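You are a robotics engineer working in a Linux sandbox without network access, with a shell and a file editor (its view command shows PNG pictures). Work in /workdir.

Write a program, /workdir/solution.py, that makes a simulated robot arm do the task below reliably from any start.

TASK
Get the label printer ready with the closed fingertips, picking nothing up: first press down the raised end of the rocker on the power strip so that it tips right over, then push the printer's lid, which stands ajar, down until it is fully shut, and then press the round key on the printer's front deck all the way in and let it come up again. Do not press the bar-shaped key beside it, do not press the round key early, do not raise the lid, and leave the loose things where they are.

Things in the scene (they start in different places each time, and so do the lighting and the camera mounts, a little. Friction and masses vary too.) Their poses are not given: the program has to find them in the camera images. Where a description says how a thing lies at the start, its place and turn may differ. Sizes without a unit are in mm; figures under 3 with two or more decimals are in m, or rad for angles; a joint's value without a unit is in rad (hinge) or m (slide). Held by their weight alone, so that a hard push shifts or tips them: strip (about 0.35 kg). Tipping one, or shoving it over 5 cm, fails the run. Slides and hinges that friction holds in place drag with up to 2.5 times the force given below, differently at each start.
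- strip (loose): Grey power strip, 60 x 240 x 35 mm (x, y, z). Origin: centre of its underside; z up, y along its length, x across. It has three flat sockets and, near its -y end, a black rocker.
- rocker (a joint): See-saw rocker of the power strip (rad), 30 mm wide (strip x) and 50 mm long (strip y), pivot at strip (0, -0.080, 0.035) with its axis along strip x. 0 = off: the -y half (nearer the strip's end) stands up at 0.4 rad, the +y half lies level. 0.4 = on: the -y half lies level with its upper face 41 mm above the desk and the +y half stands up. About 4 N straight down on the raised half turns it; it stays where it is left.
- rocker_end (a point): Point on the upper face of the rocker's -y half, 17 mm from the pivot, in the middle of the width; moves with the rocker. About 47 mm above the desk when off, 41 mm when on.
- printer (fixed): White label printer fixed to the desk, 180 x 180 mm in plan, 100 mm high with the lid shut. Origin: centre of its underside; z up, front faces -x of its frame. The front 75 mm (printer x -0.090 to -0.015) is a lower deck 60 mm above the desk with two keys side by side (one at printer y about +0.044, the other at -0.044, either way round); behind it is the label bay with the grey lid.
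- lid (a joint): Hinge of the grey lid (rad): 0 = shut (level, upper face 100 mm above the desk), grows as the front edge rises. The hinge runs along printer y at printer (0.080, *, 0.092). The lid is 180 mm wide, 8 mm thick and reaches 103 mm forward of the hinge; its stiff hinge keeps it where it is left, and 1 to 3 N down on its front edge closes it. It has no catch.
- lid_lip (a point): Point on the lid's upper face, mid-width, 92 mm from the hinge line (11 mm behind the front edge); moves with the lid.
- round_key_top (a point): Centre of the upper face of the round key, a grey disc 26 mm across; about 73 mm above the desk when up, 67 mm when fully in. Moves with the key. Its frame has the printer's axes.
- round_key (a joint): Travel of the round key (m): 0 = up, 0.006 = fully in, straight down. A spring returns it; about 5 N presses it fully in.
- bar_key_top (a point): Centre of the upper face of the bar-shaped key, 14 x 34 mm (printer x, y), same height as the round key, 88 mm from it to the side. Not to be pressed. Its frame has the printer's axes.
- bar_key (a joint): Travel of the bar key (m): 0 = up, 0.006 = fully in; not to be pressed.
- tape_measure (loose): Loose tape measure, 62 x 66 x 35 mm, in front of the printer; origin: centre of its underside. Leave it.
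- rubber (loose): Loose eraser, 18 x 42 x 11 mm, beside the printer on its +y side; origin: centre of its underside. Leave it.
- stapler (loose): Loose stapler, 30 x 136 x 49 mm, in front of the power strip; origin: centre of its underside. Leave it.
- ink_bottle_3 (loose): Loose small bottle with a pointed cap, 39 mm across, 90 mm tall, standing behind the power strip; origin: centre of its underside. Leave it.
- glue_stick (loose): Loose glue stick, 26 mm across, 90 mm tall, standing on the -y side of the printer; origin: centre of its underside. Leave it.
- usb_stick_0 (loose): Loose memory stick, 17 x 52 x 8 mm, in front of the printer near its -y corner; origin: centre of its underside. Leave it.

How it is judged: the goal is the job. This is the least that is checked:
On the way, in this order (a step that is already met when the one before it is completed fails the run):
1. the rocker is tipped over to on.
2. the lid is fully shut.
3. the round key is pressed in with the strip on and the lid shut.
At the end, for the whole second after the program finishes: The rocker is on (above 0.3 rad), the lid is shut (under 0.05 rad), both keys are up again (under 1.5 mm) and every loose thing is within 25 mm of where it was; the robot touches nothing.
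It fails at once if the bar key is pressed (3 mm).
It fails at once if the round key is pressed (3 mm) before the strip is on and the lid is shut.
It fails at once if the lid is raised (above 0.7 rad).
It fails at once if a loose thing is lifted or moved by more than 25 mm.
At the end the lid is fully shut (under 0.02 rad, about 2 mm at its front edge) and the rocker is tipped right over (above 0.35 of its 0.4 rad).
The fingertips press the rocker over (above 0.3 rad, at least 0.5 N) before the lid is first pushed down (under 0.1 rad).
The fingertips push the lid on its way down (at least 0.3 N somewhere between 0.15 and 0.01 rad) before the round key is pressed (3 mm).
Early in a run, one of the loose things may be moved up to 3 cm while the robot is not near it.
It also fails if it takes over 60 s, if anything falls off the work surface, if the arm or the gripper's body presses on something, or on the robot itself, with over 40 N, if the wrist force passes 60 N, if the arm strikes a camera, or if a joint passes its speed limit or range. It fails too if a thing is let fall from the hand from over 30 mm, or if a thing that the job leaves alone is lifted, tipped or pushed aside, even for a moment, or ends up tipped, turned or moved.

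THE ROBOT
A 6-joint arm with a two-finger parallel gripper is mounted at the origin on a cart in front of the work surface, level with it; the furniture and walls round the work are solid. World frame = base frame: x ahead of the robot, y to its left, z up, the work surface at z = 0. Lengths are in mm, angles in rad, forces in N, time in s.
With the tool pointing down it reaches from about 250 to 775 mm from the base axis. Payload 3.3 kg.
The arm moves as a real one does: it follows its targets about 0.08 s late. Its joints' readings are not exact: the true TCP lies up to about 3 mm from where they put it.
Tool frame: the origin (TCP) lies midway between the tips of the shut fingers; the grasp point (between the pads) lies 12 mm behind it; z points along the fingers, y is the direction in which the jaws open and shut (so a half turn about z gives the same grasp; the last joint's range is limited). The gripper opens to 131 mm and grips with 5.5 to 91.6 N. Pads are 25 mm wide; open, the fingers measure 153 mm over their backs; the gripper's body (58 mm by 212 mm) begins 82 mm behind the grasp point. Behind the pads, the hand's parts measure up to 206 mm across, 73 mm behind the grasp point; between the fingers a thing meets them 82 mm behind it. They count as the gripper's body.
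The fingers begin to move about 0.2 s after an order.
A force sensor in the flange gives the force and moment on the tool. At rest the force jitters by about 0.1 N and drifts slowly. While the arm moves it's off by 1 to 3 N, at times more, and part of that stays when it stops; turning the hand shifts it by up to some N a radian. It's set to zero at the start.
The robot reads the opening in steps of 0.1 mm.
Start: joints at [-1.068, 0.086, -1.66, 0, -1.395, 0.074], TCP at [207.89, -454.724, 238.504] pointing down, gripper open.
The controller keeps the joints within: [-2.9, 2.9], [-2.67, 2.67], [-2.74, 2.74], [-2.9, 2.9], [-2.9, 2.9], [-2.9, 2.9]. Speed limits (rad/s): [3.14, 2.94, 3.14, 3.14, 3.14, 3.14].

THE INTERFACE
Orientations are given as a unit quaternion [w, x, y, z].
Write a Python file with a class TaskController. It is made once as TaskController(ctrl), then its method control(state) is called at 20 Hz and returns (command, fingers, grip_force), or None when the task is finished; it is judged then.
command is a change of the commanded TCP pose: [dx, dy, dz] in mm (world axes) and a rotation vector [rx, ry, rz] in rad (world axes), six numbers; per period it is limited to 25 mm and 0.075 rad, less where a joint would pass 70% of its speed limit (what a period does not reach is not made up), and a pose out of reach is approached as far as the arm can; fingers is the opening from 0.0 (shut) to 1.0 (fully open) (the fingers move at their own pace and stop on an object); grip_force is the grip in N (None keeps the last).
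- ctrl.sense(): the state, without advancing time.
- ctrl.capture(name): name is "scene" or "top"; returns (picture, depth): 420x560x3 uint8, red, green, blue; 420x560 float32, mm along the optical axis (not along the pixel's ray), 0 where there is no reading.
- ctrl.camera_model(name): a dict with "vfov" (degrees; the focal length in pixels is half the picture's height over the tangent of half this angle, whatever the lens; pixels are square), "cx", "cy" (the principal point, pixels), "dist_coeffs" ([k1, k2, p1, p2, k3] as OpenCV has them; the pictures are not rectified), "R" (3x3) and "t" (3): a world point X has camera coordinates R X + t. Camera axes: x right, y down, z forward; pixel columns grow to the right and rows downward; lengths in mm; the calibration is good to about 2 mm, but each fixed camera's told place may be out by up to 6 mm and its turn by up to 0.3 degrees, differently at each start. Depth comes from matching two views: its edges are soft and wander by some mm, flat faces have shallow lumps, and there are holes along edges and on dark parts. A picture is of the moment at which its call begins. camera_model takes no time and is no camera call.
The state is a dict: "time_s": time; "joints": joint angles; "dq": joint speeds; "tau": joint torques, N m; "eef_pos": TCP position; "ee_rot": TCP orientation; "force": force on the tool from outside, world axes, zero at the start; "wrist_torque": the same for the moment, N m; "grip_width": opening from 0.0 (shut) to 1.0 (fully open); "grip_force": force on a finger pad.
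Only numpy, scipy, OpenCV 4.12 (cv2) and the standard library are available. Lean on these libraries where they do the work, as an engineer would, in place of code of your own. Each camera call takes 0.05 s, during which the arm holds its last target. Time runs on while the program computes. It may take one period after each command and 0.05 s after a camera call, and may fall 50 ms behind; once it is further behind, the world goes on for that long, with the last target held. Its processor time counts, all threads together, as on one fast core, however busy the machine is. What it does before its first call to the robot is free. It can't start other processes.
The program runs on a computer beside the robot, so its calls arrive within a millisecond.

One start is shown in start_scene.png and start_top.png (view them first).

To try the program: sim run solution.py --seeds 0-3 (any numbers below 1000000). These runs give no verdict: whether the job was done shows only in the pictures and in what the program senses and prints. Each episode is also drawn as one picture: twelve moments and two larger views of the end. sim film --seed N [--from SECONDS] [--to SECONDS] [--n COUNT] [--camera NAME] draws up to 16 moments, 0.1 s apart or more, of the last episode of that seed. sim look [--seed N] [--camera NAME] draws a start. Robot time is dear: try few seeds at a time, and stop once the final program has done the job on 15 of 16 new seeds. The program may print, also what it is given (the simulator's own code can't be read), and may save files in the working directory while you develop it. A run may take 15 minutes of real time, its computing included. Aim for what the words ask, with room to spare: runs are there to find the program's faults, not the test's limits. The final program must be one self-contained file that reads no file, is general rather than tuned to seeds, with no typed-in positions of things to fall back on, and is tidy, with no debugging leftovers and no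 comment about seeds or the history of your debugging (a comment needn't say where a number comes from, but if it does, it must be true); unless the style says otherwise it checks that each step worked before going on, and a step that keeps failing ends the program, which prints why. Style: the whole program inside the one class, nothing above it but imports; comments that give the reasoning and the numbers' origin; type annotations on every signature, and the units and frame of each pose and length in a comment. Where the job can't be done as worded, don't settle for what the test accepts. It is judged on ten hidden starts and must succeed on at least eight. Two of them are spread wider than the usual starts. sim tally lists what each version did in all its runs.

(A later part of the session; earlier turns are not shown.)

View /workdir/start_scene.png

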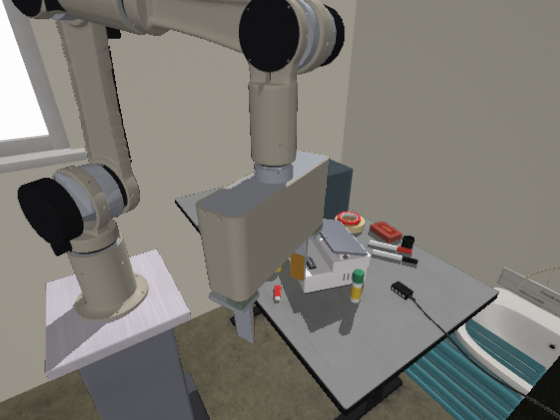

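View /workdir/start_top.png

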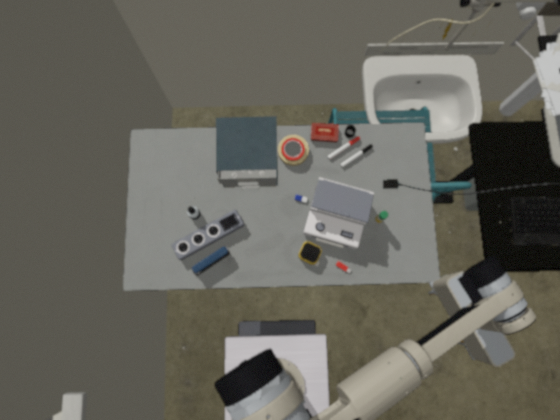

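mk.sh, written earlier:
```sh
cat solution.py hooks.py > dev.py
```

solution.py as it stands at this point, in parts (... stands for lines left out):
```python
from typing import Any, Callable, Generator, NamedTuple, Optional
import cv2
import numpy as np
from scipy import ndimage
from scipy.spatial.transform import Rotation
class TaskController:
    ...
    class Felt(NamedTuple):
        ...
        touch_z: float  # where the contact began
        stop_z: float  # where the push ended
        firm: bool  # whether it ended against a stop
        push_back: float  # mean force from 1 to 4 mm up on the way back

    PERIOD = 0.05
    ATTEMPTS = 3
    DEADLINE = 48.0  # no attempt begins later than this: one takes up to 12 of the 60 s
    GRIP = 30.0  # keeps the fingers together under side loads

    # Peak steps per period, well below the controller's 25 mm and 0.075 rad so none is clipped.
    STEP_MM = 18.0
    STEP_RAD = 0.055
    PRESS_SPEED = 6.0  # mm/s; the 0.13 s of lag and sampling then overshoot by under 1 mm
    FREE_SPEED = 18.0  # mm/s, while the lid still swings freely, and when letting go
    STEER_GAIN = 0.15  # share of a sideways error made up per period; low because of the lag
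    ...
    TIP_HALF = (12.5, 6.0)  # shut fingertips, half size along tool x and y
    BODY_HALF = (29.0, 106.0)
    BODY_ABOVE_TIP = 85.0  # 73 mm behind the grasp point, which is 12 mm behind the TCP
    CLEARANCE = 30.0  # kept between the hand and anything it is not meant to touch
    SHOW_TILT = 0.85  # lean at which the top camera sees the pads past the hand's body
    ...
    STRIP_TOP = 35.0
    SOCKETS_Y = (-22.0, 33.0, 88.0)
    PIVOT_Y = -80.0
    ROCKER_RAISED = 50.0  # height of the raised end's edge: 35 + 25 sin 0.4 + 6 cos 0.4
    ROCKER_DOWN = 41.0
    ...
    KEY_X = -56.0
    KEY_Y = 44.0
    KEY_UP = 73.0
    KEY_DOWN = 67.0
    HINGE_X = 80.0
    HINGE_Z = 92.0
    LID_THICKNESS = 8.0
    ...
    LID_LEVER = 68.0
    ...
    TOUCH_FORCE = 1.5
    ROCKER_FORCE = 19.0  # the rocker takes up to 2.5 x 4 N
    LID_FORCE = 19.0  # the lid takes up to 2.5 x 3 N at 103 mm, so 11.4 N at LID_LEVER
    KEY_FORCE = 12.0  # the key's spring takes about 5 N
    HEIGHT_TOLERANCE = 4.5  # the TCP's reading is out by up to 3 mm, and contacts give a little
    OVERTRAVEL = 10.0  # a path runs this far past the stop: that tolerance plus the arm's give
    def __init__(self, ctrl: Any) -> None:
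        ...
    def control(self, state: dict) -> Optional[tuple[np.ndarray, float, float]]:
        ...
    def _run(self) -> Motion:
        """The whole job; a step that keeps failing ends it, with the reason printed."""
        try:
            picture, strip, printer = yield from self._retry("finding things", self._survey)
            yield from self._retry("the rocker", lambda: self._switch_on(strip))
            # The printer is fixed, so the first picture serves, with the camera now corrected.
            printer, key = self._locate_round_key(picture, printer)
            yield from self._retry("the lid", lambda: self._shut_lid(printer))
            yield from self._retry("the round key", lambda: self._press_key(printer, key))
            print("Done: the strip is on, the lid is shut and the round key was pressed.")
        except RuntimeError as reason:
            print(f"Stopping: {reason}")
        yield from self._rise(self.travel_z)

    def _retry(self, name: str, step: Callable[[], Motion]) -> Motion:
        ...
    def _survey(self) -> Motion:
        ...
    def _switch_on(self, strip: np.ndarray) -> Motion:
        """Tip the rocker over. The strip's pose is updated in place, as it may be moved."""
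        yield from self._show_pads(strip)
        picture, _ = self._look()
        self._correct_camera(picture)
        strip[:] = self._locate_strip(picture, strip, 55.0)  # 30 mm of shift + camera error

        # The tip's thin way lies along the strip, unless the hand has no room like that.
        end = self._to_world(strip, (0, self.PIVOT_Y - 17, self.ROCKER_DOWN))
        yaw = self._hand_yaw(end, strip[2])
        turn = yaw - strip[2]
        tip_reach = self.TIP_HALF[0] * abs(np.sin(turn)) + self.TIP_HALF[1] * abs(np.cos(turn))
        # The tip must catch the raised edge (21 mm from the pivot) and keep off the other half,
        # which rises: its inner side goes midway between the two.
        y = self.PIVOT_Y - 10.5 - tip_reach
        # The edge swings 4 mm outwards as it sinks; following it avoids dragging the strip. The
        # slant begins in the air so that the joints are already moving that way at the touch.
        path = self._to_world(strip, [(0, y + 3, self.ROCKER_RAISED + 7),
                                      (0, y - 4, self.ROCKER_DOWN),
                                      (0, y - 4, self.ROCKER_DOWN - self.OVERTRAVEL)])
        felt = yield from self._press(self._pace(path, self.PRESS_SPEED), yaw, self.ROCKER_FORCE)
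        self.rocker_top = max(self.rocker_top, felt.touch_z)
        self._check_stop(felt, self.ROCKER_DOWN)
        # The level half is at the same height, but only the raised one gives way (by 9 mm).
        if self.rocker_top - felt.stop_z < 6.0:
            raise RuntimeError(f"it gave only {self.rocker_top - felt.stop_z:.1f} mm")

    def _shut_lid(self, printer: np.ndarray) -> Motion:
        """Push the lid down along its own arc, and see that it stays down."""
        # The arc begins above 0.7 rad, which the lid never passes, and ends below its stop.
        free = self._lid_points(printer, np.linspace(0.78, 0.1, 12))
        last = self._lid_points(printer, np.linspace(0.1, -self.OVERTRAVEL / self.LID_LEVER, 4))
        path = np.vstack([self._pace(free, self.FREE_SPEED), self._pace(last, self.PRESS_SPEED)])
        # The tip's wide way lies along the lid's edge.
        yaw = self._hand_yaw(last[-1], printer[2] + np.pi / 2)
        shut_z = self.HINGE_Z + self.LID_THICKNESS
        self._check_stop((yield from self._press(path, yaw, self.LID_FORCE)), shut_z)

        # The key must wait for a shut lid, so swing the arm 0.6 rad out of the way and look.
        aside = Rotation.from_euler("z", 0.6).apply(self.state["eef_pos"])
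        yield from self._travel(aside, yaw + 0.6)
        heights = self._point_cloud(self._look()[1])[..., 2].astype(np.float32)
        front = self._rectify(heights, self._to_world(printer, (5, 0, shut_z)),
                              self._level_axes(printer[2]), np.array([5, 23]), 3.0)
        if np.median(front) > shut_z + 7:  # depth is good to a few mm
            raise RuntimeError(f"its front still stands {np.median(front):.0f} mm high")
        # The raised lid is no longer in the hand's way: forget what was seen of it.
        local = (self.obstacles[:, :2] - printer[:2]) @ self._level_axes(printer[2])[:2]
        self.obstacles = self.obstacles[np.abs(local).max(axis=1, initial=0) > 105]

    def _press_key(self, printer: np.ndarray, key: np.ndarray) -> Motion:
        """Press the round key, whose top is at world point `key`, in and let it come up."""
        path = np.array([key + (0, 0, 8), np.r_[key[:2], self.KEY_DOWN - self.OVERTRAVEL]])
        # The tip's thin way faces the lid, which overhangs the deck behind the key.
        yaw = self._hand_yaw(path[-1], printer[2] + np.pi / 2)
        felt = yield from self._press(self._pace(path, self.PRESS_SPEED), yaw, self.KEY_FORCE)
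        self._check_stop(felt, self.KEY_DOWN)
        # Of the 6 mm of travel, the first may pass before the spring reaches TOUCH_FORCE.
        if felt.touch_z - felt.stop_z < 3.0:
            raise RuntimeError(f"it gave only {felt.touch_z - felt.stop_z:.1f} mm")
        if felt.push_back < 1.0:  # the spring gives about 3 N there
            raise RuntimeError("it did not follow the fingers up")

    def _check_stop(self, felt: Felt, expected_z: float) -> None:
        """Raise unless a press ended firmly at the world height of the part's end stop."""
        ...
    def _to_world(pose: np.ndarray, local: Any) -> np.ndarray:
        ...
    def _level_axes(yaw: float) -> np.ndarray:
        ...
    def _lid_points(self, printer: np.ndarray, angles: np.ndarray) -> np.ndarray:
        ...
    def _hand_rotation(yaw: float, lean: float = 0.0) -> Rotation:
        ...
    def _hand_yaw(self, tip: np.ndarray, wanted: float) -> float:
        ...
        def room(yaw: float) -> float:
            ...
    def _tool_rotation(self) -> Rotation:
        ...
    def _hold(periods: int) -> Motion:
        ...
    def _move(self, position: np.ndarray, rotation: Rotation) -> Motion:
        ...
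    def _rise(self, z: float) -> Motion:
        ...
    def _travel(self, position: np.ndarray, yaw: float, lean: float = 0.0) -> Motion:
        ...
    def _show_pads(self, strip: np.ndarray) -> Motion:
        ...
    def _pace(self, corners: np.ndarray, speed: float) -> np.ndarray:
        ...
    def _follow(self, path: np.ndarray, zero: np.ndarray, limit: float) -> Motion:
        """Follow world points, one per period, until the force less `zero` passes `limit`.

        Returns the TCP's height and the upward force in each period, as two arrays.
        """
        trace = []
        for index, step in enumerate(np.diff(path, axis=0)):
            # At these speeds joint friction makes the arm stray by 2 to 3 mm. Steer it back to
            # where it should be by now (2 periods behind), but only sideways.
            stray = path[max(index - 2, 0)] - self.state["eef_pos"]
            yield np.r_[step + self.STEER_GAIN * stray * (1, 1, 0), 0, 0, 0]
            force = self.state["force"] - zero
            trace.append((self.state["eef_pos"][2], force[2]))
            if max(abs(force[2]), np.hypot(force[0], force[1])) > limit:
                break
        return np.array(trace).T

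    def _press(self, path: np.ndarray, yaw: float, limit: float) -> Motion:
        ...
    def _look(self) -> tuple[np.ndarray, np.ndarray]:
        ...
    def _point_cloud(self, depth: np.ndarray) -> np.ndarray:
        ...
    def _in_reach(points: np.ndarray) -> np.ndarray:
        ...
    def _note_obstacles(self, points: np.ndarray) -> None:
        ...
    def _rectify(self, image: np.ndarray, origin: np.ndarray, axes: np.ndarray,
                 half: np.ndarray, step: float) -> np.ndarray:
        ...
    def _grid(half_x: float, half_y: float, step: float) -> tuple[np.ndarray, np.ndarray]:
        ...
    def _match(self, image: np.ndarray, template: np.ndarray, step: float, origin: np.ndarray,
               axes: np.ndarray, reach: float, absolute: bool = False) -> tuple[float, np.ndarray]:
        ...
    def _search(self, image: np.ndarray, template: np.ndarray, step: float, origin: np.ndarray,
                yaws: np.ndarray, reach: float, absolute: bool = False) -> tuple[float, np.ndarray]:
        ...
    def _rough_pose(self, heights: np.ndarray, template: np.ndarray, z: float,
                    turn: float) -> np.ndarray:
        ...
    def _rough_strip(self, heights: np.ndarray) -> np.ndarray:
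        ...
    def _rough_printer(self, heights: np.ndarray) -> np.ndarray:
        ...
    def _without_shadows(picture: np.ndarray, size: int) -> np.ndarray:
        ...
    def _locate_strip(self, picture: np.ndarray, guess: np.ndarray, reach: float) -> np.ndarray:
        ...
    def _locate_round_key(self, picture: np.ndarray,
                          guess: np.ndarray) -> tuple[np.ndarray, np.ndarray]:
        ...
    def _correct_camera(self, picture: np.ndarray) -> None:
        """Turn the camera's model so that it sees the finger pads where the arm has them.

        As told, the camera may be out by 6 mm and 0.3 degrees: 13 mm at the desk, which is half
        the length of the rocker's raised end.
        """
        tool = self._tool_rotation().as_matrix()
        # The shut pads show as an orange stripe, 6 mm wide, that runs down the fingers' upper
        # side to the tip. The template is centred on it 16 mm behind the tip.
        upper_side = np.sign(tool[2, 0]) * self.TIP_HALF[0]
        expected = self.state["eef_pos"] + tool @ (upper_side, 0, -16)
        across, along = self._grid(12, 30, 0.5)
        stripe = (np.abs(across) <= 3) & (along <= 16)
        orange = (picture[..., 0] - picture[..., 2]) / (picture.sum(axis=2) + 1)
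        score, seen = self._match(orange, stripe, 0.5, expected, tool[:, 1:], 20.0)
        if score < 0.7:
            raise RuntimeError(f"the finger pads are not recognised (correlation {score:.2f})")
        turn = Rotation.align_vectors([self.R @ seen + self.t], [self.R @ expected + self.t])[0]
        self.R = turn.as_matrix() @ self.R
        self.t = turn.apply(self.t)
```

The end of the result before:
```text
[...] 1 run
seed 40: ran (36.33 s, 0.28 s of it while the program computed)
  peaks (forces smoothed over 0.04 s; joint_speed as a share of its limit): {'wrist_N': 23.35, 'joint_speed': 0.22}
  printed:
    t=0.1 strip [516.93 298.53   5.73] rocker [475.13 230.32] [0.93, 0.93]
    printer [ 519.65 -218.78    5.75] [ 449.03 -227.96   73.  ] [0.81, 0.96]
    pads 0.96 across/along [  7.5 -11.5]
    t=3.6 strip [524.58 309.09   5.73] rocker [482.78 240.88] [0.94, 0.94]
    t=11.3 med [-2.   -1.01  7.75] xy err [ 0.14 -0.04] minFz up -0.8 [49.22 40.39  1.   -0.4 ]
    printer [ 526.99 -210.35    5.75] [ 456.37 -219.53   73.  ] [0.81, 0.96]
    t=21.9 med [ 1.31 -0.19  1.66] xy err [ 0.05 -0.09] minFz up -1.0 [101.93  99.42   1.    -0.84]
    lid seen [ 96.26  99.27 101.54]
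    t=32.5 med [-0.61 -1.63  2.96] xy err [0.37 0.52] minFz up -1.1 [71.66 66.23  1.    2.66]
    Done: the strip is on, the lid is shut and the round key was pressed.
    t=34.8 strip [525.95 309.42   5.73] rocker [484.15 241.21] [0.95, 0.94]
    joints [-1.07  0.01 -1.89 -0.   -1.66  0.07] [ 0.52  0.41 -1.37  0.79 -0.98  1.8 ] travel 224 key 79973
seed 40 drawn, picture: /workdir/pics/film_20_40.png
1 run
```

```bash
cd /workdir; python3 - <<'E'
s=open('solution.py').read()
def rep(a,b):
    global s
    assert s.count(a)==1,a
    s=s.replace(a,b)
rep("expected, tool[:, 1:], 20.0)","expected, tool[:, 1:], 28.0)")
rep('''            raise RuntimeError(f"it gave only {self.rocker_top - felt.stop_z:.1f} mm")
''','''            raise RuntimeError(f"it gave only {self.rocker_top - felt.stop_z:.1f} mm")
        print(f"Rocker on: pushed from {self.rocker_top:.1f} down to {felt.stop_z:.1f} mm.")
''')
rep('''        self._check_stop((yield from self._press(path, yaw, self.LID_FORCE)), shut_z)
''','''        felt = yield from self._press(path, yaw, self.LID_FORCE)
        self._check_stop(felt, shut_z)
''')
rep('''        if np.median(front) > shut_z + 7:  # depth is good to a few mm
            raise RuntimeError(f"its front still stands {np.median(front):.0f} mm high")
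''','''        seen_z = np.median(front)
        if seen_z > shut_z + 7:  # depth is good to a few mm
            raise RuntimeError(f"its front still stands {seen_z:.0f} mm high")
        print(f"Lid shut: pushed down to {felt.stop_z:.1f} mm, then seen at {seen_z:.0f} mm.")
''')
rep('''            raise RuntimeError("it did not follow the fingers up")
''','''            raise RuntimeError("it did not follow the fingers up")
        print(f"Round key pressed from {felt.touch_z:.1f} down to {felt.stop_z:.1f} mm; it came "
              f"up with {felt.push_back:.1f} N.")
''')
rep('''            print("Done: the strip is on, the lid is shut and the round key was pressed.")
''','')
rep('''"""Follow world points, one per period, until the force less `zero` passes `limit`.

        Returns''','''"""Follow world points, one per period, until the force less `zero` passes `limit`.

        The limit holds for the vertical and for the sideways force, each on its own.
        Returns''')
open('solution.py','w').write(s)
E
sh mk.sh; cat dev.py - > inj.py <<'E'
_C=TaskController
class TaskController(_C):
    def _locate_strip(s,*a):
        r=super()._locate_strip(*a);s.k=getattr(s,'k',0)+1
        if s.k==2: r=np.r_[s._to_world(r,(0,28,0))[:2],r[2]]
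        return r
E
sim run inj.py --seeds 28; cat > pads.py <<'E'
exec(open('off.py').read().split('rows=[]')[0])
o=[]
for f in sorted(glob.glob('data/r_*')):
    d=pickle.load(open(f,'rb'));c=solution.TaskController(Fake({'top':d['m']},[0]));pic,_,st=d['looks'][1];pic=pic.astype(np.float32);c.state=st
    c._correct_camera(pic);tool=c._tool_rotation().as_matrix()
    a=c._rectify(pic,st['eef_pos']+tool@(np.sign(tool[2,0])*12.5,0,0),tool[:,1:],np.array([120,280]),.4)
    cv2.circle(a,(120,280),2,(0,255,0),-1);o.append(a[:400,:,::-1])
cv2.imwrite('m.png',np.hstack(o).clip(0,255).astype(np.uint8))
E
python3 pads.py
```

View /workdir/m.png

```text
seed 28: ran (48.23 s, 0.28 s of it while the program computed)
  peaks (forces smoothed over 0.04 s; joint_speed as a share of its limit): {'wrist_N': 24.83, 'joint_speed': 0.23}
  printed:
    t=0.1 strip [630.24 290.11   5.7 ] rocker [586.09 223.4 ] [0.94, 0.93]
    printer [ 532.44 -247.59    0.55] [ 461.7  -239.33   73.  ] [0.94, 0.78]
    pads 0.97 across/along [-1.   9.5]
    t=3.8 strip [629.71 282.07   5.7 ] rocker [585.56 215.36] [0.94, 0.93]
    yaw off -10
    t=11.3 med [-3.28 -1.66 12.48] xy err [0.51 0.42] minFz up -0.9 [41.6  40.79  1.   -0.39]
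    Attempt 1 at the rocker failed: it gave only 0.8 mm
    pads 0.97 across/along [-0.  -0.5]
    t=15.9 strip [629.71 282.07   5.69] rocker [584.98 215.74] [0.94, 0.94]
    t=23.5 med [-2.1  -0.64  7.37] xy err [-0.21 -0.23] minFz up -0.2 [49.92 40.57  1.    0.02]
    Rocker on: pushed from 49.9 down to 40.6 mm.
    printer [ 532.17 -254.8     0.55] [ 461.43 -246.54   73.  ] [0.94, 0.78]
    t=33.7 med [-0.85  1.1   2.74] xy err [ 0.54 -0.03] minFz up -0.8 [119.61  99.45   1.    -0.39]
    lid seen [ 97.09 101.12 103.4 ]
    Lid shut: pushed down to 99.4 mm, then seen at 101 mm.
    t=44.4 med [-1.06 -1.57  3.16] xy err [0.44 0.49] minFz up -1.0 [71.66 66.3   1.    3.28]
    Round key pressed from 71.7 down to 66.3 mm; it came up with 3.3 N.
    t=46.7 strip [629.71 282.07   5.7 ] rocker [585.56 215.36] [0.95, 0.94]
    joints [-1.07  0.07 -1.81 -0.   -1.65  0.07] [ 0.42  0.56 -1.27  0.82 -1.04  1.18] travel 223 key 14142
seed 28 drawn, picture: /workdir/pics/film_21_28.png
1 run
```

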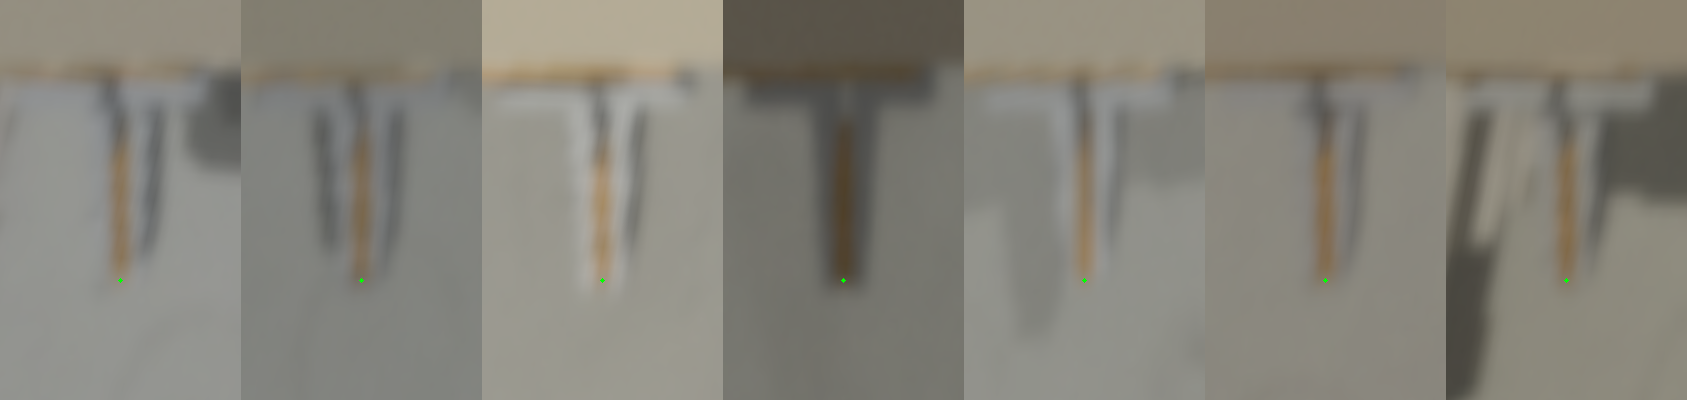

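```bash
cd /workdir; python3 - <<'E'
s=open('solution.py').read()
def rep(a,b):
    global s
    assert s.count(a)==1,a
    s=s.replace(a,b)
rep('''        self.R = turn.as_matrix() @ self.R
        self.t = turn.apply(self.t)
''','''        in_camera = self.obstacles @ self.R.T + self.t
        self.R = turn.as_matrix() @ self.R
        self.t = turn.apply(self.t)
        # The obstacles shift in plan with the model; their heights were taken from the desk.
        self.obstacles[:, :2] = ((in_camera - self.t) @ self.R)[:, :2]
''')
rep("DEADLINE = 48.0  # no attempt begins later than this: one takes up to 12 of the 60 s","DEADLINE = 48.0  # no attempt begins later than this: one takes about 12 of the 60 s")
open('solution.py','w').write(s)
E
cat solution.py; awk 'length>100' solution.py
```

```text
from typing import Any, Callable, Generator, NamedTuple, Optional

import cv2
import numpy as np
from scipy import ndimage
from scipy.spatial.transform import Rotation


class TaskController:
    """Switch the power strip on, shut the printer's lid and press its round key.

    The top camera finds the strip and the printer: depth tells roughly where they are and
    colour tells exactly. Its mounting error is cancelled by showing it the orange finger pads.
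    Each press is a slow push that ends on force and is checked by the heights it felt.

    Lengths are in mm, angles in rad, forces in N and times in s. Points are in the world
    (base) frame unless a comment says otherwise. A "pose" is (x mm, y mm, yaw rad) of a
    thing's origin on the desk, in the world frame.
    """

    # A routine that moves the arm: it yields one 6-number command per control period.
    Motion = Generator[np.ndarray, None, Any]

    class Felt(NamedTuple):
        """What a press felt: world heights of the TCP in mm, upward forces in N."""

        touch_z: float  # where the contact began
        stop_z: float  # where the push ended
        firm: bool  # whether it ended against a stop
        push_back: float  # mean force from 1 to 4 mm up on the way back

    PERIOD = 0.05
    ATTEMPTS = 3
    DEADLINE = 48.0  # no attempt begins later than this: one takes about 12 of the 60 s
    GRIP = 30.0  # keeps the fingers together under side loads

    # Peak steps per period, well below the controller's 25 mm and 0.075 rad so none is clipped.
    STEP_MM = 18.0
    STEP_RAD = 0.055
    PRESS_SPEED = 6.0  # mm/s; the 0.13 s of lag and sampling then overshoot by under 1 mm
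    FREE_SPEED = 18.0  # mm/s, while the lid still swings freely, and when letting go
    STEER_GAIN = 0.15  # share of a sideways error made up per period; low because of the lag

    # The hand, tool frame, mm. The body's figures are the task's; the tip's are from pictures.
    TIP_HALF = (12.5, 6.0)  # shut fingertips, half size along tool x and y
    BODY_HALF = (29.0, 106.0)
    BODY_ABOVE_TIP = 85.0  # 73 mm behind the grasp point, which is 12 mm behind the TCP
    CLEARANCE = 30.0  # kept between the hand and anything it is not meant to touch
    SHOW_TILT = 0.85  # lean at which the top camera sees the pads past the hand's body

    # The strip, strip frame, mm; from the task but for the sockets, measured in pictures.
    STRIP_TOP = 35.0
    SOCKETS_Y = (-22.0, 33.0, 88.0)
    PIVOT_Y = -80.0
    ROCKER_RAISED = 50.0  # height of the raised end's edge: 35 + 25 sin 0.4 + 6 cos 0.4
    ROCKER_DOWN = 41.0

    # The printer, printer frame, mm; from the task but for KEY_X, measured in pictures.
    KEY_X = -56.0
    KEY_Y = 44.0
    KEY_UP = 73.0
    KEY_DOWN = 67.0
    HINGE_X = 80.0
    HINGE_Z = 92.0
    LID_THICKNESS = 8.0
    # Where the tip pushes, from the hinge. The lid has a grip ridge from about 90 mm outwards; a
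    # tip that rests against it wedges as it rises and pulls the lid open, so keep 15 mm off.
    LID_LEVER = 68.0

    # Each press ends at a force that only the end stop can give.
    TOUCH_FORCE = 1.5
    ROCKER_FORCE = 19.0  # the rocker takes up to 2.5 x 4 N
    LID_FORCE = 19.0  # the lid takes up to 2.5 x 3 N at 103 mm, so 11.4 N at LID_LEVER
    KEY_FORCE = 12.0  # the key's spring takes about 5 N
    HEIGHT_TOLERANCE = 4.5  # the TCP's reading is out by up to 3 mm, and contacts give a little
    OVERTRAVEL = 10.0  # a path runs this far past the stop: that tolerance plus the arm's give

    def __init__(self, ctrl: Any) -> None:
        self.ctrl = ctrl
        self.state: dict = {}
        model = ctrl.camera_model("top")
        focal = 210.0 / np.tan(np.radians(model["vfov"]) / 2)  # pixels
        self.K = np.array([[focal, 0, model["cx"]], [0, focal, model["cy"]], [0, 0, 1]])
        # World to camera: R X + t, mm.
        self.R = np.array(model["R"], float)
        self.t = np.array(model["t"], float)
        self.undistort = cv2.initUndistortRectifyMap(
            self.K, np.array(model["dist_coeffs"], float), None, self.K, (560, 420), cv2.CV_32FC1)
        cols, rows = np.meshgrid(np.arange(560.0), np.arange(420.0))
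        # Each pixel's ray in the camera frame, scaled to unit depth.
        self.rays = np.dstack([cols, rows, np.ones_like(cols)]) @ np.linalg.inv(self.K).T
        self.obstacles = np.zeros((0, 3))  # points on the tall things on the desk
        self.travel_z = 0.0  # TCP height at which the hand clears them all
        self.rocker_top = 0.0  # highest first touch on the rocker, over all attempts
        self.job = self._run()

    def control(self, state: dict) -> Optional[tuple[np.ndarray, float, float]]:
        self.state = state
        command = next(self.job, None)
        return None if command is None else (command, 0.0, self.GRIP)

    # ------------------------------------------------------------------ the job

    def _run(self) -> Motion:
        """The whole job; a step that keeps failing ends it, with the reason printed."""
        try:
            picture, strip, printer = yield from self._retry("finding things", self._survey)
            yield from self._retry("the rocker", lambda: self._switch_on(strip))
            # The printer is fixed, so the first picture serves, with the camera now corrected.
            printer, key = self._locate_round_key(picture, printer)
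            yield from self._retry("the lid", lambda: self._shut_lid(printer))
            yield from self._retry("the round key", lambda: self._press_key(printer, key))
        except RuntimeError as reason:
            print(f"Stopping: {reason}")
        yield from self._rise(self.travel_z)

    def _retry(self, name: str, step: Callable[[], Motion]) -> Motion:
        """Run a step until it raises no RuntimeError, and return what it returns."""
        for attempt in range(1, self.ATTEMPTS + 1):
            if self.state["time_s"] > self.DEADLINE:
                raise RuntimeError(f"no time is left for {name}")
            try:
                return (yield from step())
            except RuntimeError as reason:
                print(f"Attempt {attempt} at {name} failed: {reason}")
        raise RuntimeError(f"{name} failed {self.ATTEMPTS} times")

    def _survey(self) -> Motion:
        """Look while the arm is clear of the desk; return (picture, strip pose, printer pose)."""
        yield from self._hold(1)
        picture, depth = self._look()
        points = self._point_cloud(depth)
        self._note_obstacles(points)
        heights = np.maximum(points[..., 2], 0).astype(np.float32)
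        strip = self._locate_strip(picture, self._rough_strip(heights), 25.0)
        printer, _ = self._locate_round_key(picture, self._rough_printer(heights))
        return picture, strip, printer

    def _switch_on(self, strip: np.ndarray) -> Motion:
        """Tip the rocker over. The strip's pose is updated in place, as it may be moved."""
        yield from self._show_pads(strip)
        picture, _ = self._look()
        self._correct_camera(picture)
        strip[:] = self._locate_strip(picture, strip, 55.0)  # 30 mm of shift + camera error

        # The tip's thin way lies along the strip, unless the hand has no room like that.
        end = self._to_world(strip, (0, self.PIVOT_Y - 17, self.ROCKER_DOWN))
        yaw = self._hand_yaw(end, strip[2])
        turn = yaw - strip[2]
        tip_reach = self.TIP_HALF[0] * abs(np.sin(turn)) + self.TIP_HALF[1] * abs(np.cos(turn))
        # The tip must catch the raised edge (21 mm from the pivot) and keep off the other half,
        # which rises: its inner side goes midway between the two.
        y = self.PIVOT_Y - 10.5 - tip_reach
        # The edge swings 4 mm outwards as it sinks; following it avoids dragging the strip. The
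        # slant begins in the air so that the joints are already moving that way at the touch.
        path = self._to_world(strip, [(0, y + 3, self.ROCKER_RAISED + 7),
                                      (0, y - 4, self.ROCKER_DOWN),
                                      (0, y - 4, self.ROCKER_DOWN - self.OVERTRAVEL)])
        felt = yield from self._press(self._pace(path, self.PRESS_SPEED), yaw, self.ROCKER_FORCE)
        self.rocker_top = max(self.rocker_top, felt.touch_z)
        self._check_stop(felt, self.ROCKER_DOWN)
        # The level half is at the same height, but only the raised one gives way (by 9 mm).
        if self.rocker_top - felt.stop_z < 6.0:
            raise RuntimeError(f"it gave only {self.rocker_top - felt.stop_z:.1f} mm")
        print(f"Rocker on: pushed from {self.rocker_top:.1f} down to {felt.stop_z:.1f} mm.")

    def _shut_lid(self, printer: np.ndarray) -> Motion:
        """Push the lid down along its own arc, and see that it stays down."""
        # The arc begins above 0.7 rad, which the lid never passes, and ends below its stop.
        free = self._lid_points(printer, np.linspace(0.78, 0.1, 12))
        last = self._lid_points(printer, np.linspace(0.1, -self.OVERTRAVEL / self.LID_LEVER, 4))
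        path = np.vstack([self._pace(free, self.FREE_SPEED), self._pace(last, self.PRESS_SPEED)])
        # The tip's wide way lies along the lid's edge.
        yaw = self._hand_yaw(last[-1], printer[2] + np.pi / 2)
        shut_z = self.HINGE_Z + self.LID_THICKNESS
        felt = yield from self._press(path, yaw, self.LID_FORCE)
        self._check_stop(felt, shut_z)

        # The key must wait for a shut lid, so swing the arm 0.6 rad out of the way and look.
        aside = Rotation.from_euler("z", 0.6).apply(self.state["eef_pos"])
        yield from self._travel(aside, yaw + 0.6)
        heights = self._point_cloud(self._look()[1])[..., 2].astype(np.float32)
        front = self._rectify(heights, self._to_world(printer, (5, 0, shut_z)),
                              self._level_axes(printer[2]), np.array([5, 23]), 3.0)
        seen_z = np.median(front)
        if seen_z > shut_z + 7:  # depth is good to a few mm
            raise RuntimeError(f"its front still stands {seen_z:.0f} mm high")
        print(f"Lid shut: pushed down to {felt.stop_z:.1f} mm, then seen at {seen_z:.0f} mm.")
        # The raised lid is no longer in the hand's way: forget what was seen of it.
        local = (self.obstacles[:, :2] - printer[:2]) @ self._level_axes(printer[2])[:2]
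        self.obstacles = self.obstacles[np.abs(local).max(axis=1, initial=0) > 105]

    def _press_key(self, printer: np.ndarray, key: np.ndarray) -> Motion:
        """Press the round key, whose top is at world point `key`, in and let it come up."""
        path = np.array([key + (0, 0, 8), np.r_[key[:2], self.KEY_DOWN - self.OVERTRAVEL]])
        # The tip's thin way faces the lid, which overhangs the deck behind the key.
        yaw = self._hand_yaw(path[-1], printer[2] + np.pi / 2)
        felt = yield from self._press(self._pace(path, self.PRESS_SPEED), yaw, self.KEY_FORCE)
        self._check_stop(felt, self.KEY_DOWN)
        # Of the 6 mm of travel, the first may pass before the spring reaches TOUCH_FORCE.
        if felt.touch_z - felt.stop_z < 3.0:
            raise RuntimeError(f"it gave only {felt.touch_z - felt.stop_z:.1f} mm")
        if felt.push_back < 1.0:  # the spring gives about 3 N there
            raise RuntimeError("it did not follow the fingers up")
        print(f"Round key pressed from {felt.touch_z:.1f} down to {felt.stop_z:.1f} mm; it came "
              f"up with {felt.push_back:.1f} N.")

    def _check_stop(self, felt: Felt, expected_z: float) -> None:
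        """Raise unless a press ended firmly at the world height of the part's end stop."""
        if not felt.firm:
            raise RuntimeError(f"no firm stop was felt down to {felt.stop_z:.1f} mm")
        if abs(felt.stop_z - expected_z) > self.HEIGHT_TOLERANCE:
            raise RuntimeError(f"it stopped {felt.stop_z:.1f} mm high, not {expected_z:.0f} mm")

    # ------------------------------------------------------------------ geometry

    @staticmethod
    def _to_world(pose: np.ndarray, local: Any) -> np.ndarray:
        """World coordinates of one or more points given in the frame of a thing at `pose`."""
        return Rotation.from_euler("z", pose[2]).apply(local) + (pose[0], pose[1], 0)

    @staticmethod
    def _level_axes(yaw: float) -> np.ndarray:
        """World directions (3 x 2) of the x and y axes of a thing turned by `yaw`."""
        return Rotation.from_euler("z", yaw).as_matrix()[:, :2]

    def _lid_points(self, printer: np.ndarray, angles: np.ndarray) -> np.ndarray:
        """World positions, at each lid angle, of the spot that is pushed on its upper face."""
        x = self.HINGE_X - self.LID_LEVER * np.cos(angles) + self.LID_THICKNESS * np.sin(angles)
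        z = self.HINGE_Z + self.LID_LEVER * np.sin(angles) + self.LID_THICKNESS * np.cos(angles)
        return self._to_world(printer, np.column_stack([x, np.zeros_like(x), z]))

    @staticmethod
    def _hand_rotation(yaw: float, lean: float = 0.0) -> Rotation:
        """Tool to world: fingers down, tool x at `yaw`, then leant to point towards world +y."""
        return Rotation.from_euler("xzx", [np.pi, yaw, lean])

    def _hand_yaw(self, tip: np.ndarray, wanted: float) -> float:
        """The yaw nearest `wanted` (or its half turn) with room for the hand's body at `tip`."""
        tall = self.obstacles[self.obstacles[:, 2] > tip[2] + self.BODY_ABOVE_TIP - 15] - tip

        def room(yaw: float) -> float:
            outside = np.maximum(np.abs(tall @ self._level_axes(yaw)) - self.BODY_HALF, 0)
            return float(np.linalg.norm(outside, axis=1).min(initial=self.CLEARANCE))

        # max() keeps the first of equals, so the smallest turn that has full clearance wins.
        yaw = max(wanted + np.radians(sorted(range(-80, 100, 10), key=abs)), key=room)
        if room(yaw) < self.CLEARANCE / 3:
            raise RuntimeError("there is no room for the hand")
        # The last joint stands at about (bearing - yaw). Of the two half turns, take the one
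        # that keeps it between -0.8 and 2.35 rad: in range, and near where _show_pads leaves it.
        middle = np.arctan2(tip[1], tip[0]) - np.pi / 4
        return float(middle + (yaw - middle + np.pi / 2) % np.pi - np.pi / 2)

    # ------------------------------------------------------------------ motion

    def _tool_rotation(self) -> Rotation:
        return Rotation.from_quat(self.state["ee_rot"], scalar_first=True)

    @staticmethod
    def _hold(periods: int) -> Motion:
        for _ in range(periods):
            yield np.zeros(6)

    def _move(self, position: np.ndarray, rotation: Rotation) -> Motion:
        """Move the TCP from rest along a straight line, easing in and out."""
        change = np.r_[position - self.state["eef_pos"],
                       (rotation * self._tool_rotation().inv()).as_rotvec()]
        at_peak = max(np.linalg.norm(change[:3]) / self.STEP_MM,
                      np.linalg.norm(change[3:]) / self.STEP_RAD)
        # A cosine ramp peaks at pi/2 of its mean speed; 4 more periods soften short moves.
< truncated lines 272-291 >
...self._move(halfway, self._hand_rotation(yaw - turn / 2))
        yield from self._move(goal, self._hand_rotation(yaw, lean))

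    def _show_pads(self, strip: np.ndarray) -> Motion:
        """Lean the hand so that the top camera sees the pads right beside the strip."""
        ends = self._to_world(strip, [(0, -120, 0), (0, 120, 0)])
        # Fingers towards +y and 80 mm short of the strip: the arm then hides none of it.
        beside = ends[np.argmin(ends[:, 1])] - (0, 80, 0)
        camera = -self.R.T @ self.t
        tip = beside + (camera - beside) * self.travel_z / camera[2]
        yield from self._travel(tip, -np.pi / 2, self.SHOW_TILT)
        yield from self._hold(2)

    def _pace(self, corners: np.ndarray, speed: float) -> np.ndarray:
        """One world point per period along a polyline, at `speed` mm/s."""
        along = np.r_[0, np.cumsum(np.linalg.norm(np.diff(corners, axis=0), axis=1))]
        stations = np.arange(0, along[-1], speed * self.PERIOD)
        return np.column_stack([np.interp(stations, along, axis) for axis in corners.T])

    def _follow(self, path: np.ndarray, zero: np.ndarray, limit: float) -> Motion:
        """Follow world points, one per period, until the force less `zero` passes `limit`.

        The limit holds for the vertical and for the sideways force, each on its own.
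        Returns the TCP's height and the upward force in each period, as two arrays.
        """
        trace = []
        for index, step in enumerate(np.diff(path, axis=0)):
            # At these speeds joint friction makes the arm stray by 2 to 3 mm. Steer it back to
            # where it should be by now (2 periods behind), but only sideways.
            stray = path[max(index - 2, 0)] - self.state["eef_pos"]
            yield np.r_[step + self.STEER_GAIN * stray * (1, 1, 0), 0, 0, 0]
            force = self.state["force"] - zero
            trace.append((self.state["eef_pos"][2], force[2]))
            if max(abs(force[2]), np.hypot(force[0], force[1])) > limit:
                break
        return np.array(trace).T

    def _press(self, path: np.ndarray, yaw: float, limit: float) -> Motion:
        """Come down on the start of `path`, push along it up to `limit`, let go; returns Felt."""
        yield from self._travel(path[0], yaw)
        for _ in range(2):  # the second move makes up what the first fell short by
            yield from self._move(path[0], self._hand_rotation(yaw))
        miss = np.linalg.norm(path[0] - self.state["eef_pos"])
        if miss > 5.0:
            raise RuntimeError(f"the arm stays {miss:.0f} mm from {np.round(path[0])}")
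        # The sensor keeps an offset from each move, so it is zeroed here, in free air.
        rest = []
        for _ in range(4):
            yield np.zeros(6)
            rest.append(self.state["force"])
        zero = np.mean(rest, axis=0)

        heights, forces = yield from self._follow(path, zero, limit)
        touch_z = heights[forces < self.TOUCH_FORCE].min(initial=path[0, 2])
        yield from self._hold(5)
        stop = self.state["eef_pos"].copy()
        firm = (self.state["force"] - zero)[2] > 0.75 * limit

        way_up = self._pace(np.array([stop, stop + (0, 0, 18)]), self.FREE_SPEED)
        heights, forces = yield from self._follow(way_up, zero, np.inf)
        yield from self._hold(2)
        push_back = np.interp(stop[2] + np.arange(1, 5), heights, forces).mean()
        return self.Felt(float(touch_z), float(stop[2]), bool(firm), float(push_back))

    # ------------------------------------------------------------------ vision

    def _look(self) -> tuple[np.ndarray, np.ndarray]:
        """Undistorted mean of 5 top views: (RGB picture, depth in mm with holes filled)."""
        pictures, depths = zip(*(self.ctrl.capture("top") for _ in range(5)))
        picture = np.mean(pictures, axis=0, dtype=np.float32)
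        total = np.sum(depths, axis=0)
        count = np.count_nonzero(depths, axis=0).astype(np.float32)
        nearby = cv2.blur(total, (5, 5)) / np.maximum(cv2.blur(count, (5, 5)), 1e-3)
        depth = np.where(count > 0, total / np.maximum(count, 1), nearby)
        return (cv2.remap(picture, *self.undistort, cv2.INTER_CUBIC),
                cv2.remap(depth, *self.undistort, cv2.INTER_NEAREST))

    def _point_cloud(self, depth: np.ndarray) -> np.ndarray:
        """World point of each pixel; pixels with no reading are put on the desk's plane."""
        camera = -self.R.T @ self.t
        rays = self.rays @ self.R
        desk_depth = -camera[2] / rays[..., 2]
        foot = camera + rays * desk_depth[..., None]
        # Depth is out by up to 1 %. The desk is known to be at z = 0, so fit that error on it.
        ratio = depth / desk_depth
        desk = (np.abs(ratio - 1) < 0.025) & self._in_reach(foot)
        if desk.sum() < 2000:
            raise RuntimeError("the desk is not in view")
        scale = np.full_like(ratio, np.median(ratio[desk]))
        for _ in range(2):
            flat = desk & (np.abs(ratio - scale) < 0.005)
            scale = self.rays @ np.linalg.lstsq(self.rays[flat], ratio[flat], rcond=None)[0]
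        return camera + rays * np.where(depth > 0, depth / scale, desk_depth)[..., None]

    @staticmethod
    def _in_reach(points: np.ndarray) -> np.ndarray:
        """Which points lie ahead, within the arm's 250 to 775 mm plus a hand's half width."""
        return (points[..., 0] > 250) & (np.hypot(points[..., 0], points[..., 1]) < 880)

    def _note_obstacles(self, points: np.ndarray) -> None:
        """Keep the points that the hand's body could meet, and set the travel height."""
        z = cv2.medianBlur(points[..., 2].astype(np.float32), 3)
        tall = z > self.BODY_ABOVE_TIP
        # The parked hand is in the picture too; all of it is within 200 mm of the TCP in plan.
        own = np.linalg.norm(points[..., :2] - self.state["eef_pos"][:2], axis=-1) < 200
        near = tall & self._in_reach(points) & ~own
        self.obstacles = np.column_stack([points[near][:, :2], z[near]])
        # What runs out of the picture is a wall, which the hand has no need to pass over.
        border = np.pad(np.zeros((418, 558), bool), 1, constant_values=True)
        walls = ndimage.binary_propagation(border & tall, mask=tall)
        # 160 mm is the top of the lid's arc.
        self.travel_z = float(z[near & ~walls].max(initial=160.0)) + self.CLEARANCE

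    def _rectify(self, image: np.ndarray, origin: np.ndarray, axes: np.ndarray,
                 half: np.ndarray, step: float) -> np.ndarray:
        """Resample an image on the world plane through `origin` spanned by `axes` (3 x 2).

        Columns follow the first axis and rows the second, `half` samples to each side of the
        origin and `step` mm apart.
        """
        corner = origin - axes @ half * step
        homography = self.K @ np.column_stack([self.R @ axes * step, self.R @ corner + self.t])
        return cv2.warpPerspective(image, homography, tuple(int(n) for n in 2 * half + 1),
                                   flags=cv2.INTER_LINEAR | cv2.WARP_INVERSE_MAP)

    @staticmethod
    def _grid(half_x: float, half_y: float, step: float) -> tuple[np.ndarray, np.ndarray]:
        """Coordinates (x, y), mm, of the samples of a template centred on its origin."""
        nx, ny = int(half_x / step), int(half_y / step)
        return np.meshgrid(np.arange(-nx, nx + 1) * step, np.arange(-ny, ny + 1) * step)

    def _match(self, image: np.ndarray, template: np.ndarray, step: float, origin: np.ndarray,
               axes: np.ndarray, reach: float, absolute: bool = False) -> tuple[float, np.ndarray]:
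        """Slide a template on a world plane, up to `reach` mm each way from `origin`.

        Returns the best score and the world point under the template's centre there. The score
        is the correlation, which ignores lighting, or if `absolute` minus the RMS difference.
        """
        slack = int(reach / step)
        view = self._rectify(image, origin, axes, np.array(template.shape[::-1]) // 2 + slack, step)
        # The pictures are blurred by about 3 mm at the desk.
        template = cv2.GaussianBlur(template.astype(np.float32), (0, 0), 3.0 / step)
        if absolute:
            scores = -np.sqrt(cv2.matchTemplate(view, template, cv2.TM_SQDIFF) / template.size)
        else:
            scores = cv2.matchTemplate(view, template, cv2.TM_CCOEFF_NORMED)
        _, score, _, place = cv2.minMaxLoc(scores)
        return score, origin + axes @ (np.array(place) - slack) * step

    def _search(self, image: np.ndarray, template: np.ndarray, step: float, origin: np.ndarray,
                yaws: np.ndarray, reach: float, absolute: bool = False) -> tuple[float, np.ndarray]:
        """Like _match on a level plane, over several yaws; returns (score, pose)."""
        found = []
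        for yaw in yaws:
            axes = self._level_axes(yaw)
            score, centre = self._match(image, template, step, origin, axes, reach, absolute)
            found.append((score, np.r_[centre[:2], yaw]))
        return max(found, key=lambda candidate: candidate[0])

    def _rough_pose(self, heights: np.ndarray, template: np.ndarray, z: float,
                    turn: float) -> np.ndarray:
        """Pose at which a 5 mm height template fits best anywhere in reach, over `turn` rad."""
        middle = np.array([400.0, 0.0, z])  # 600 mm round this covers all the arm can reach
        yaws = np.arange(0, turn, np.radians(6))
        return self._search(heights, template, 5.0, middle, yaws, 600.0, absolute=True)[1]

    def _rough_strip(self, heights: np.ndarray) -> np.ndarray:
        """The strip's pose to about 10 mm, but either way round."""
        x, y = self._grid(45, 135, 5.0)
        block = self.STRIP_TOP * ((np.abs(x) <= 30) & (np.abs(y) <= 120))
        return self._rough_pose(heights, block, self.STRIP_TOP, np.pi)

    def _rough_printer(self, heights: np.ndarray) -> np.ndarray:
        """The printer's pose to about 10 mm."""
        x, y = self._grid(105, 105, 5.0)
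        # The deck is 60 mm high; the lid is taken to be half open, at a slope of 0.4.
        top = np.where(x < -15, 60, 100 + 0.4 * (self.HINGE_X - x))
        return self._rough_pose(heights, top * (np.maximum(np.abs(x), np.abs(y)) <= 90), 80.0,
                                2 * np.pi)

    @staticmethod
    def _without_shadows(picture: np.ndarray, size: int) -> np.ndarray:
        """Log brightness relative to the surroundings, of dark marks under `size` pixels wide.

        A cast shadow is wider than that and dims a mark and its surroundings alike, so it drops
        out. A pixel is about 3.2 mm at the desk.
        """
        log_grey = np.log(np.maximum(cv2.cvtColor(picture, cv2.COLOR_RGB2GRAY), 0) + 5)
        disc = cv2.getStructuringElement(cv2.MORPH_ELLIPSE, (size, size))
        return -cv2.morphologyEx(log_grey, cv2.MORPH_BLACKHAT, disc)

    def _locate_strip(self, picture: np.ndarray, guess: np.ndarray, reach: float) -> np.ndarray:
        """The strip's pose, from its sockets and rocker, within `reach` mm of `guess`."""
        marks = self._without_shadows(picture, 21)
        pose = guess
        # Coarsely both ways round, then finely; turns in degrees.
        for step, turns in ((2.0, np.r_[-21:22:3, 159:202:3]), (1.0, np.arange(-3, 3.1, 0.5))):
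            # Grey levels and sizes as seen: dark sockets in white rings, and the rocker's well.
            x, y = self._grid(27, 117, step)
            to_socket = np.min([np.hypot(x, y - centre) for centre in self.SOCKETS_Y], axis=0)
            well = (np.abs(x) <= 19) & (np.abs(y - self.PIVOT_Y) <= 29)
            template = np.select([well, to_socket <= 16, to_socket <= 23], [50, 60, 195], 150)
            score, pose = self._search(marks, template, step, np.r_[pose[:2], self.STRIP_TOP + 1],
                                       pose[2] + np.radians(turns), reach)
            reach = 6.0
        if score < 0.65:
            raise RuntimeError(f"the strip is not recognised (correlation {score:.2f})")
        return pose

    def _locate_round_key(self, picture: np.ndarray,
                          guess: np.ndarray) -> tuple[np.ndarray, np.ndarray]:
        """The printer's exact pose and the world point of the round key's top, from the deck."""
        marks = self._without_shadows(picture, 13)
        # The keys show as dark patches from the deck (60 mm) to their tops (73 mm).
        z = 66.0
        # Templates are centred midway between the keys; which key is on which side is unknown.
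        x, y = self._grid(24, 74, 1.0)
        start = self._to_world(guess, (self.KEY_X, 0, z))
        layouts = []
        for side in (1, -1):
            disc = np.hypot(x, y - side * self.KEY_Y) <= 14
            bar = (np.abs(x) <= 8) & (np.abs(y + side * self.KEY_Y) <= 18)
            score, deck = self._search(marks, ~(disc | bar), 1.0, start,
                                       guess[2] + np.radians(np.arange(-9, 9.1, 0.75)), 22.0)
            layouts.append((score, side, deck))
        (other, _, _), (score, side, deck) = sorted(layouts, key=lambda layout: layout[0])
        if score < 0.6 or score - other < 0.03:
            raise RuntimeError(f"the keys cannot be told apart ({score:.2f} against {other:.2f})")
        printer = np.r_[self._to_world(deck, (-self.KEY_X, 0, 0))[:2], deck[2]]
        return printer, self._to_world(deck, (0, side * self.KEY_Y, self.KEY_UP))

    def _correct_camera(self, picture: np.ndarray) -> None:
        """Turn the camera's model so that it sees the finger pads where the arm has them.

        As told, the camera may be out by 6 mm and 0.3 degrees: 13 mm at the desk, which is half
        the length of the rocker's raised end.
        """
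        tool = self._tool_rotation().as_matrix()
        # The shut pads show as an orange stripe, 6 mm wide, that runs down the fingers' upper
        # side to the tip. The template is centred on it 16 mm behind the tip.
        upper_side = np.sign(tool[2, 0]) * self.TIP_HALF[0]
        expected = self.state["eef_pos"] + tool @ (upper_side, 0, -16)
        across, along = self._grid(12, 30, 0.5)
        stripe = (np.abs(across) <= 3) & (along <= 16)
        orange = (picture[..., 0] - picture[..., 2]) / (picture.sum(axis=2) + 1)
        score, seen = self._match(orange, stripe, 0.5, expected, tool[:, 1:], 28.0)
        if score < 0.7:
            raise RuntimeError(f"the finger pads are not recognised (correlation {score:.2f})")
        turn = Rotation.align_vectors([self.R @ seen + self.t], [self.R @ expected + self.t])[0]
        in_camera = self.obstacles @ self.R.T + self.t
        self.R = turn.as_matrix() @ self.R
        self.t = turn.apply(self.t)
        # The obstacles shift in plan with the model; their heights were taken from the desk.
        self.obstacles[:, :2] = ((in_camera - self.t) @ self.R)[:, :2]
```

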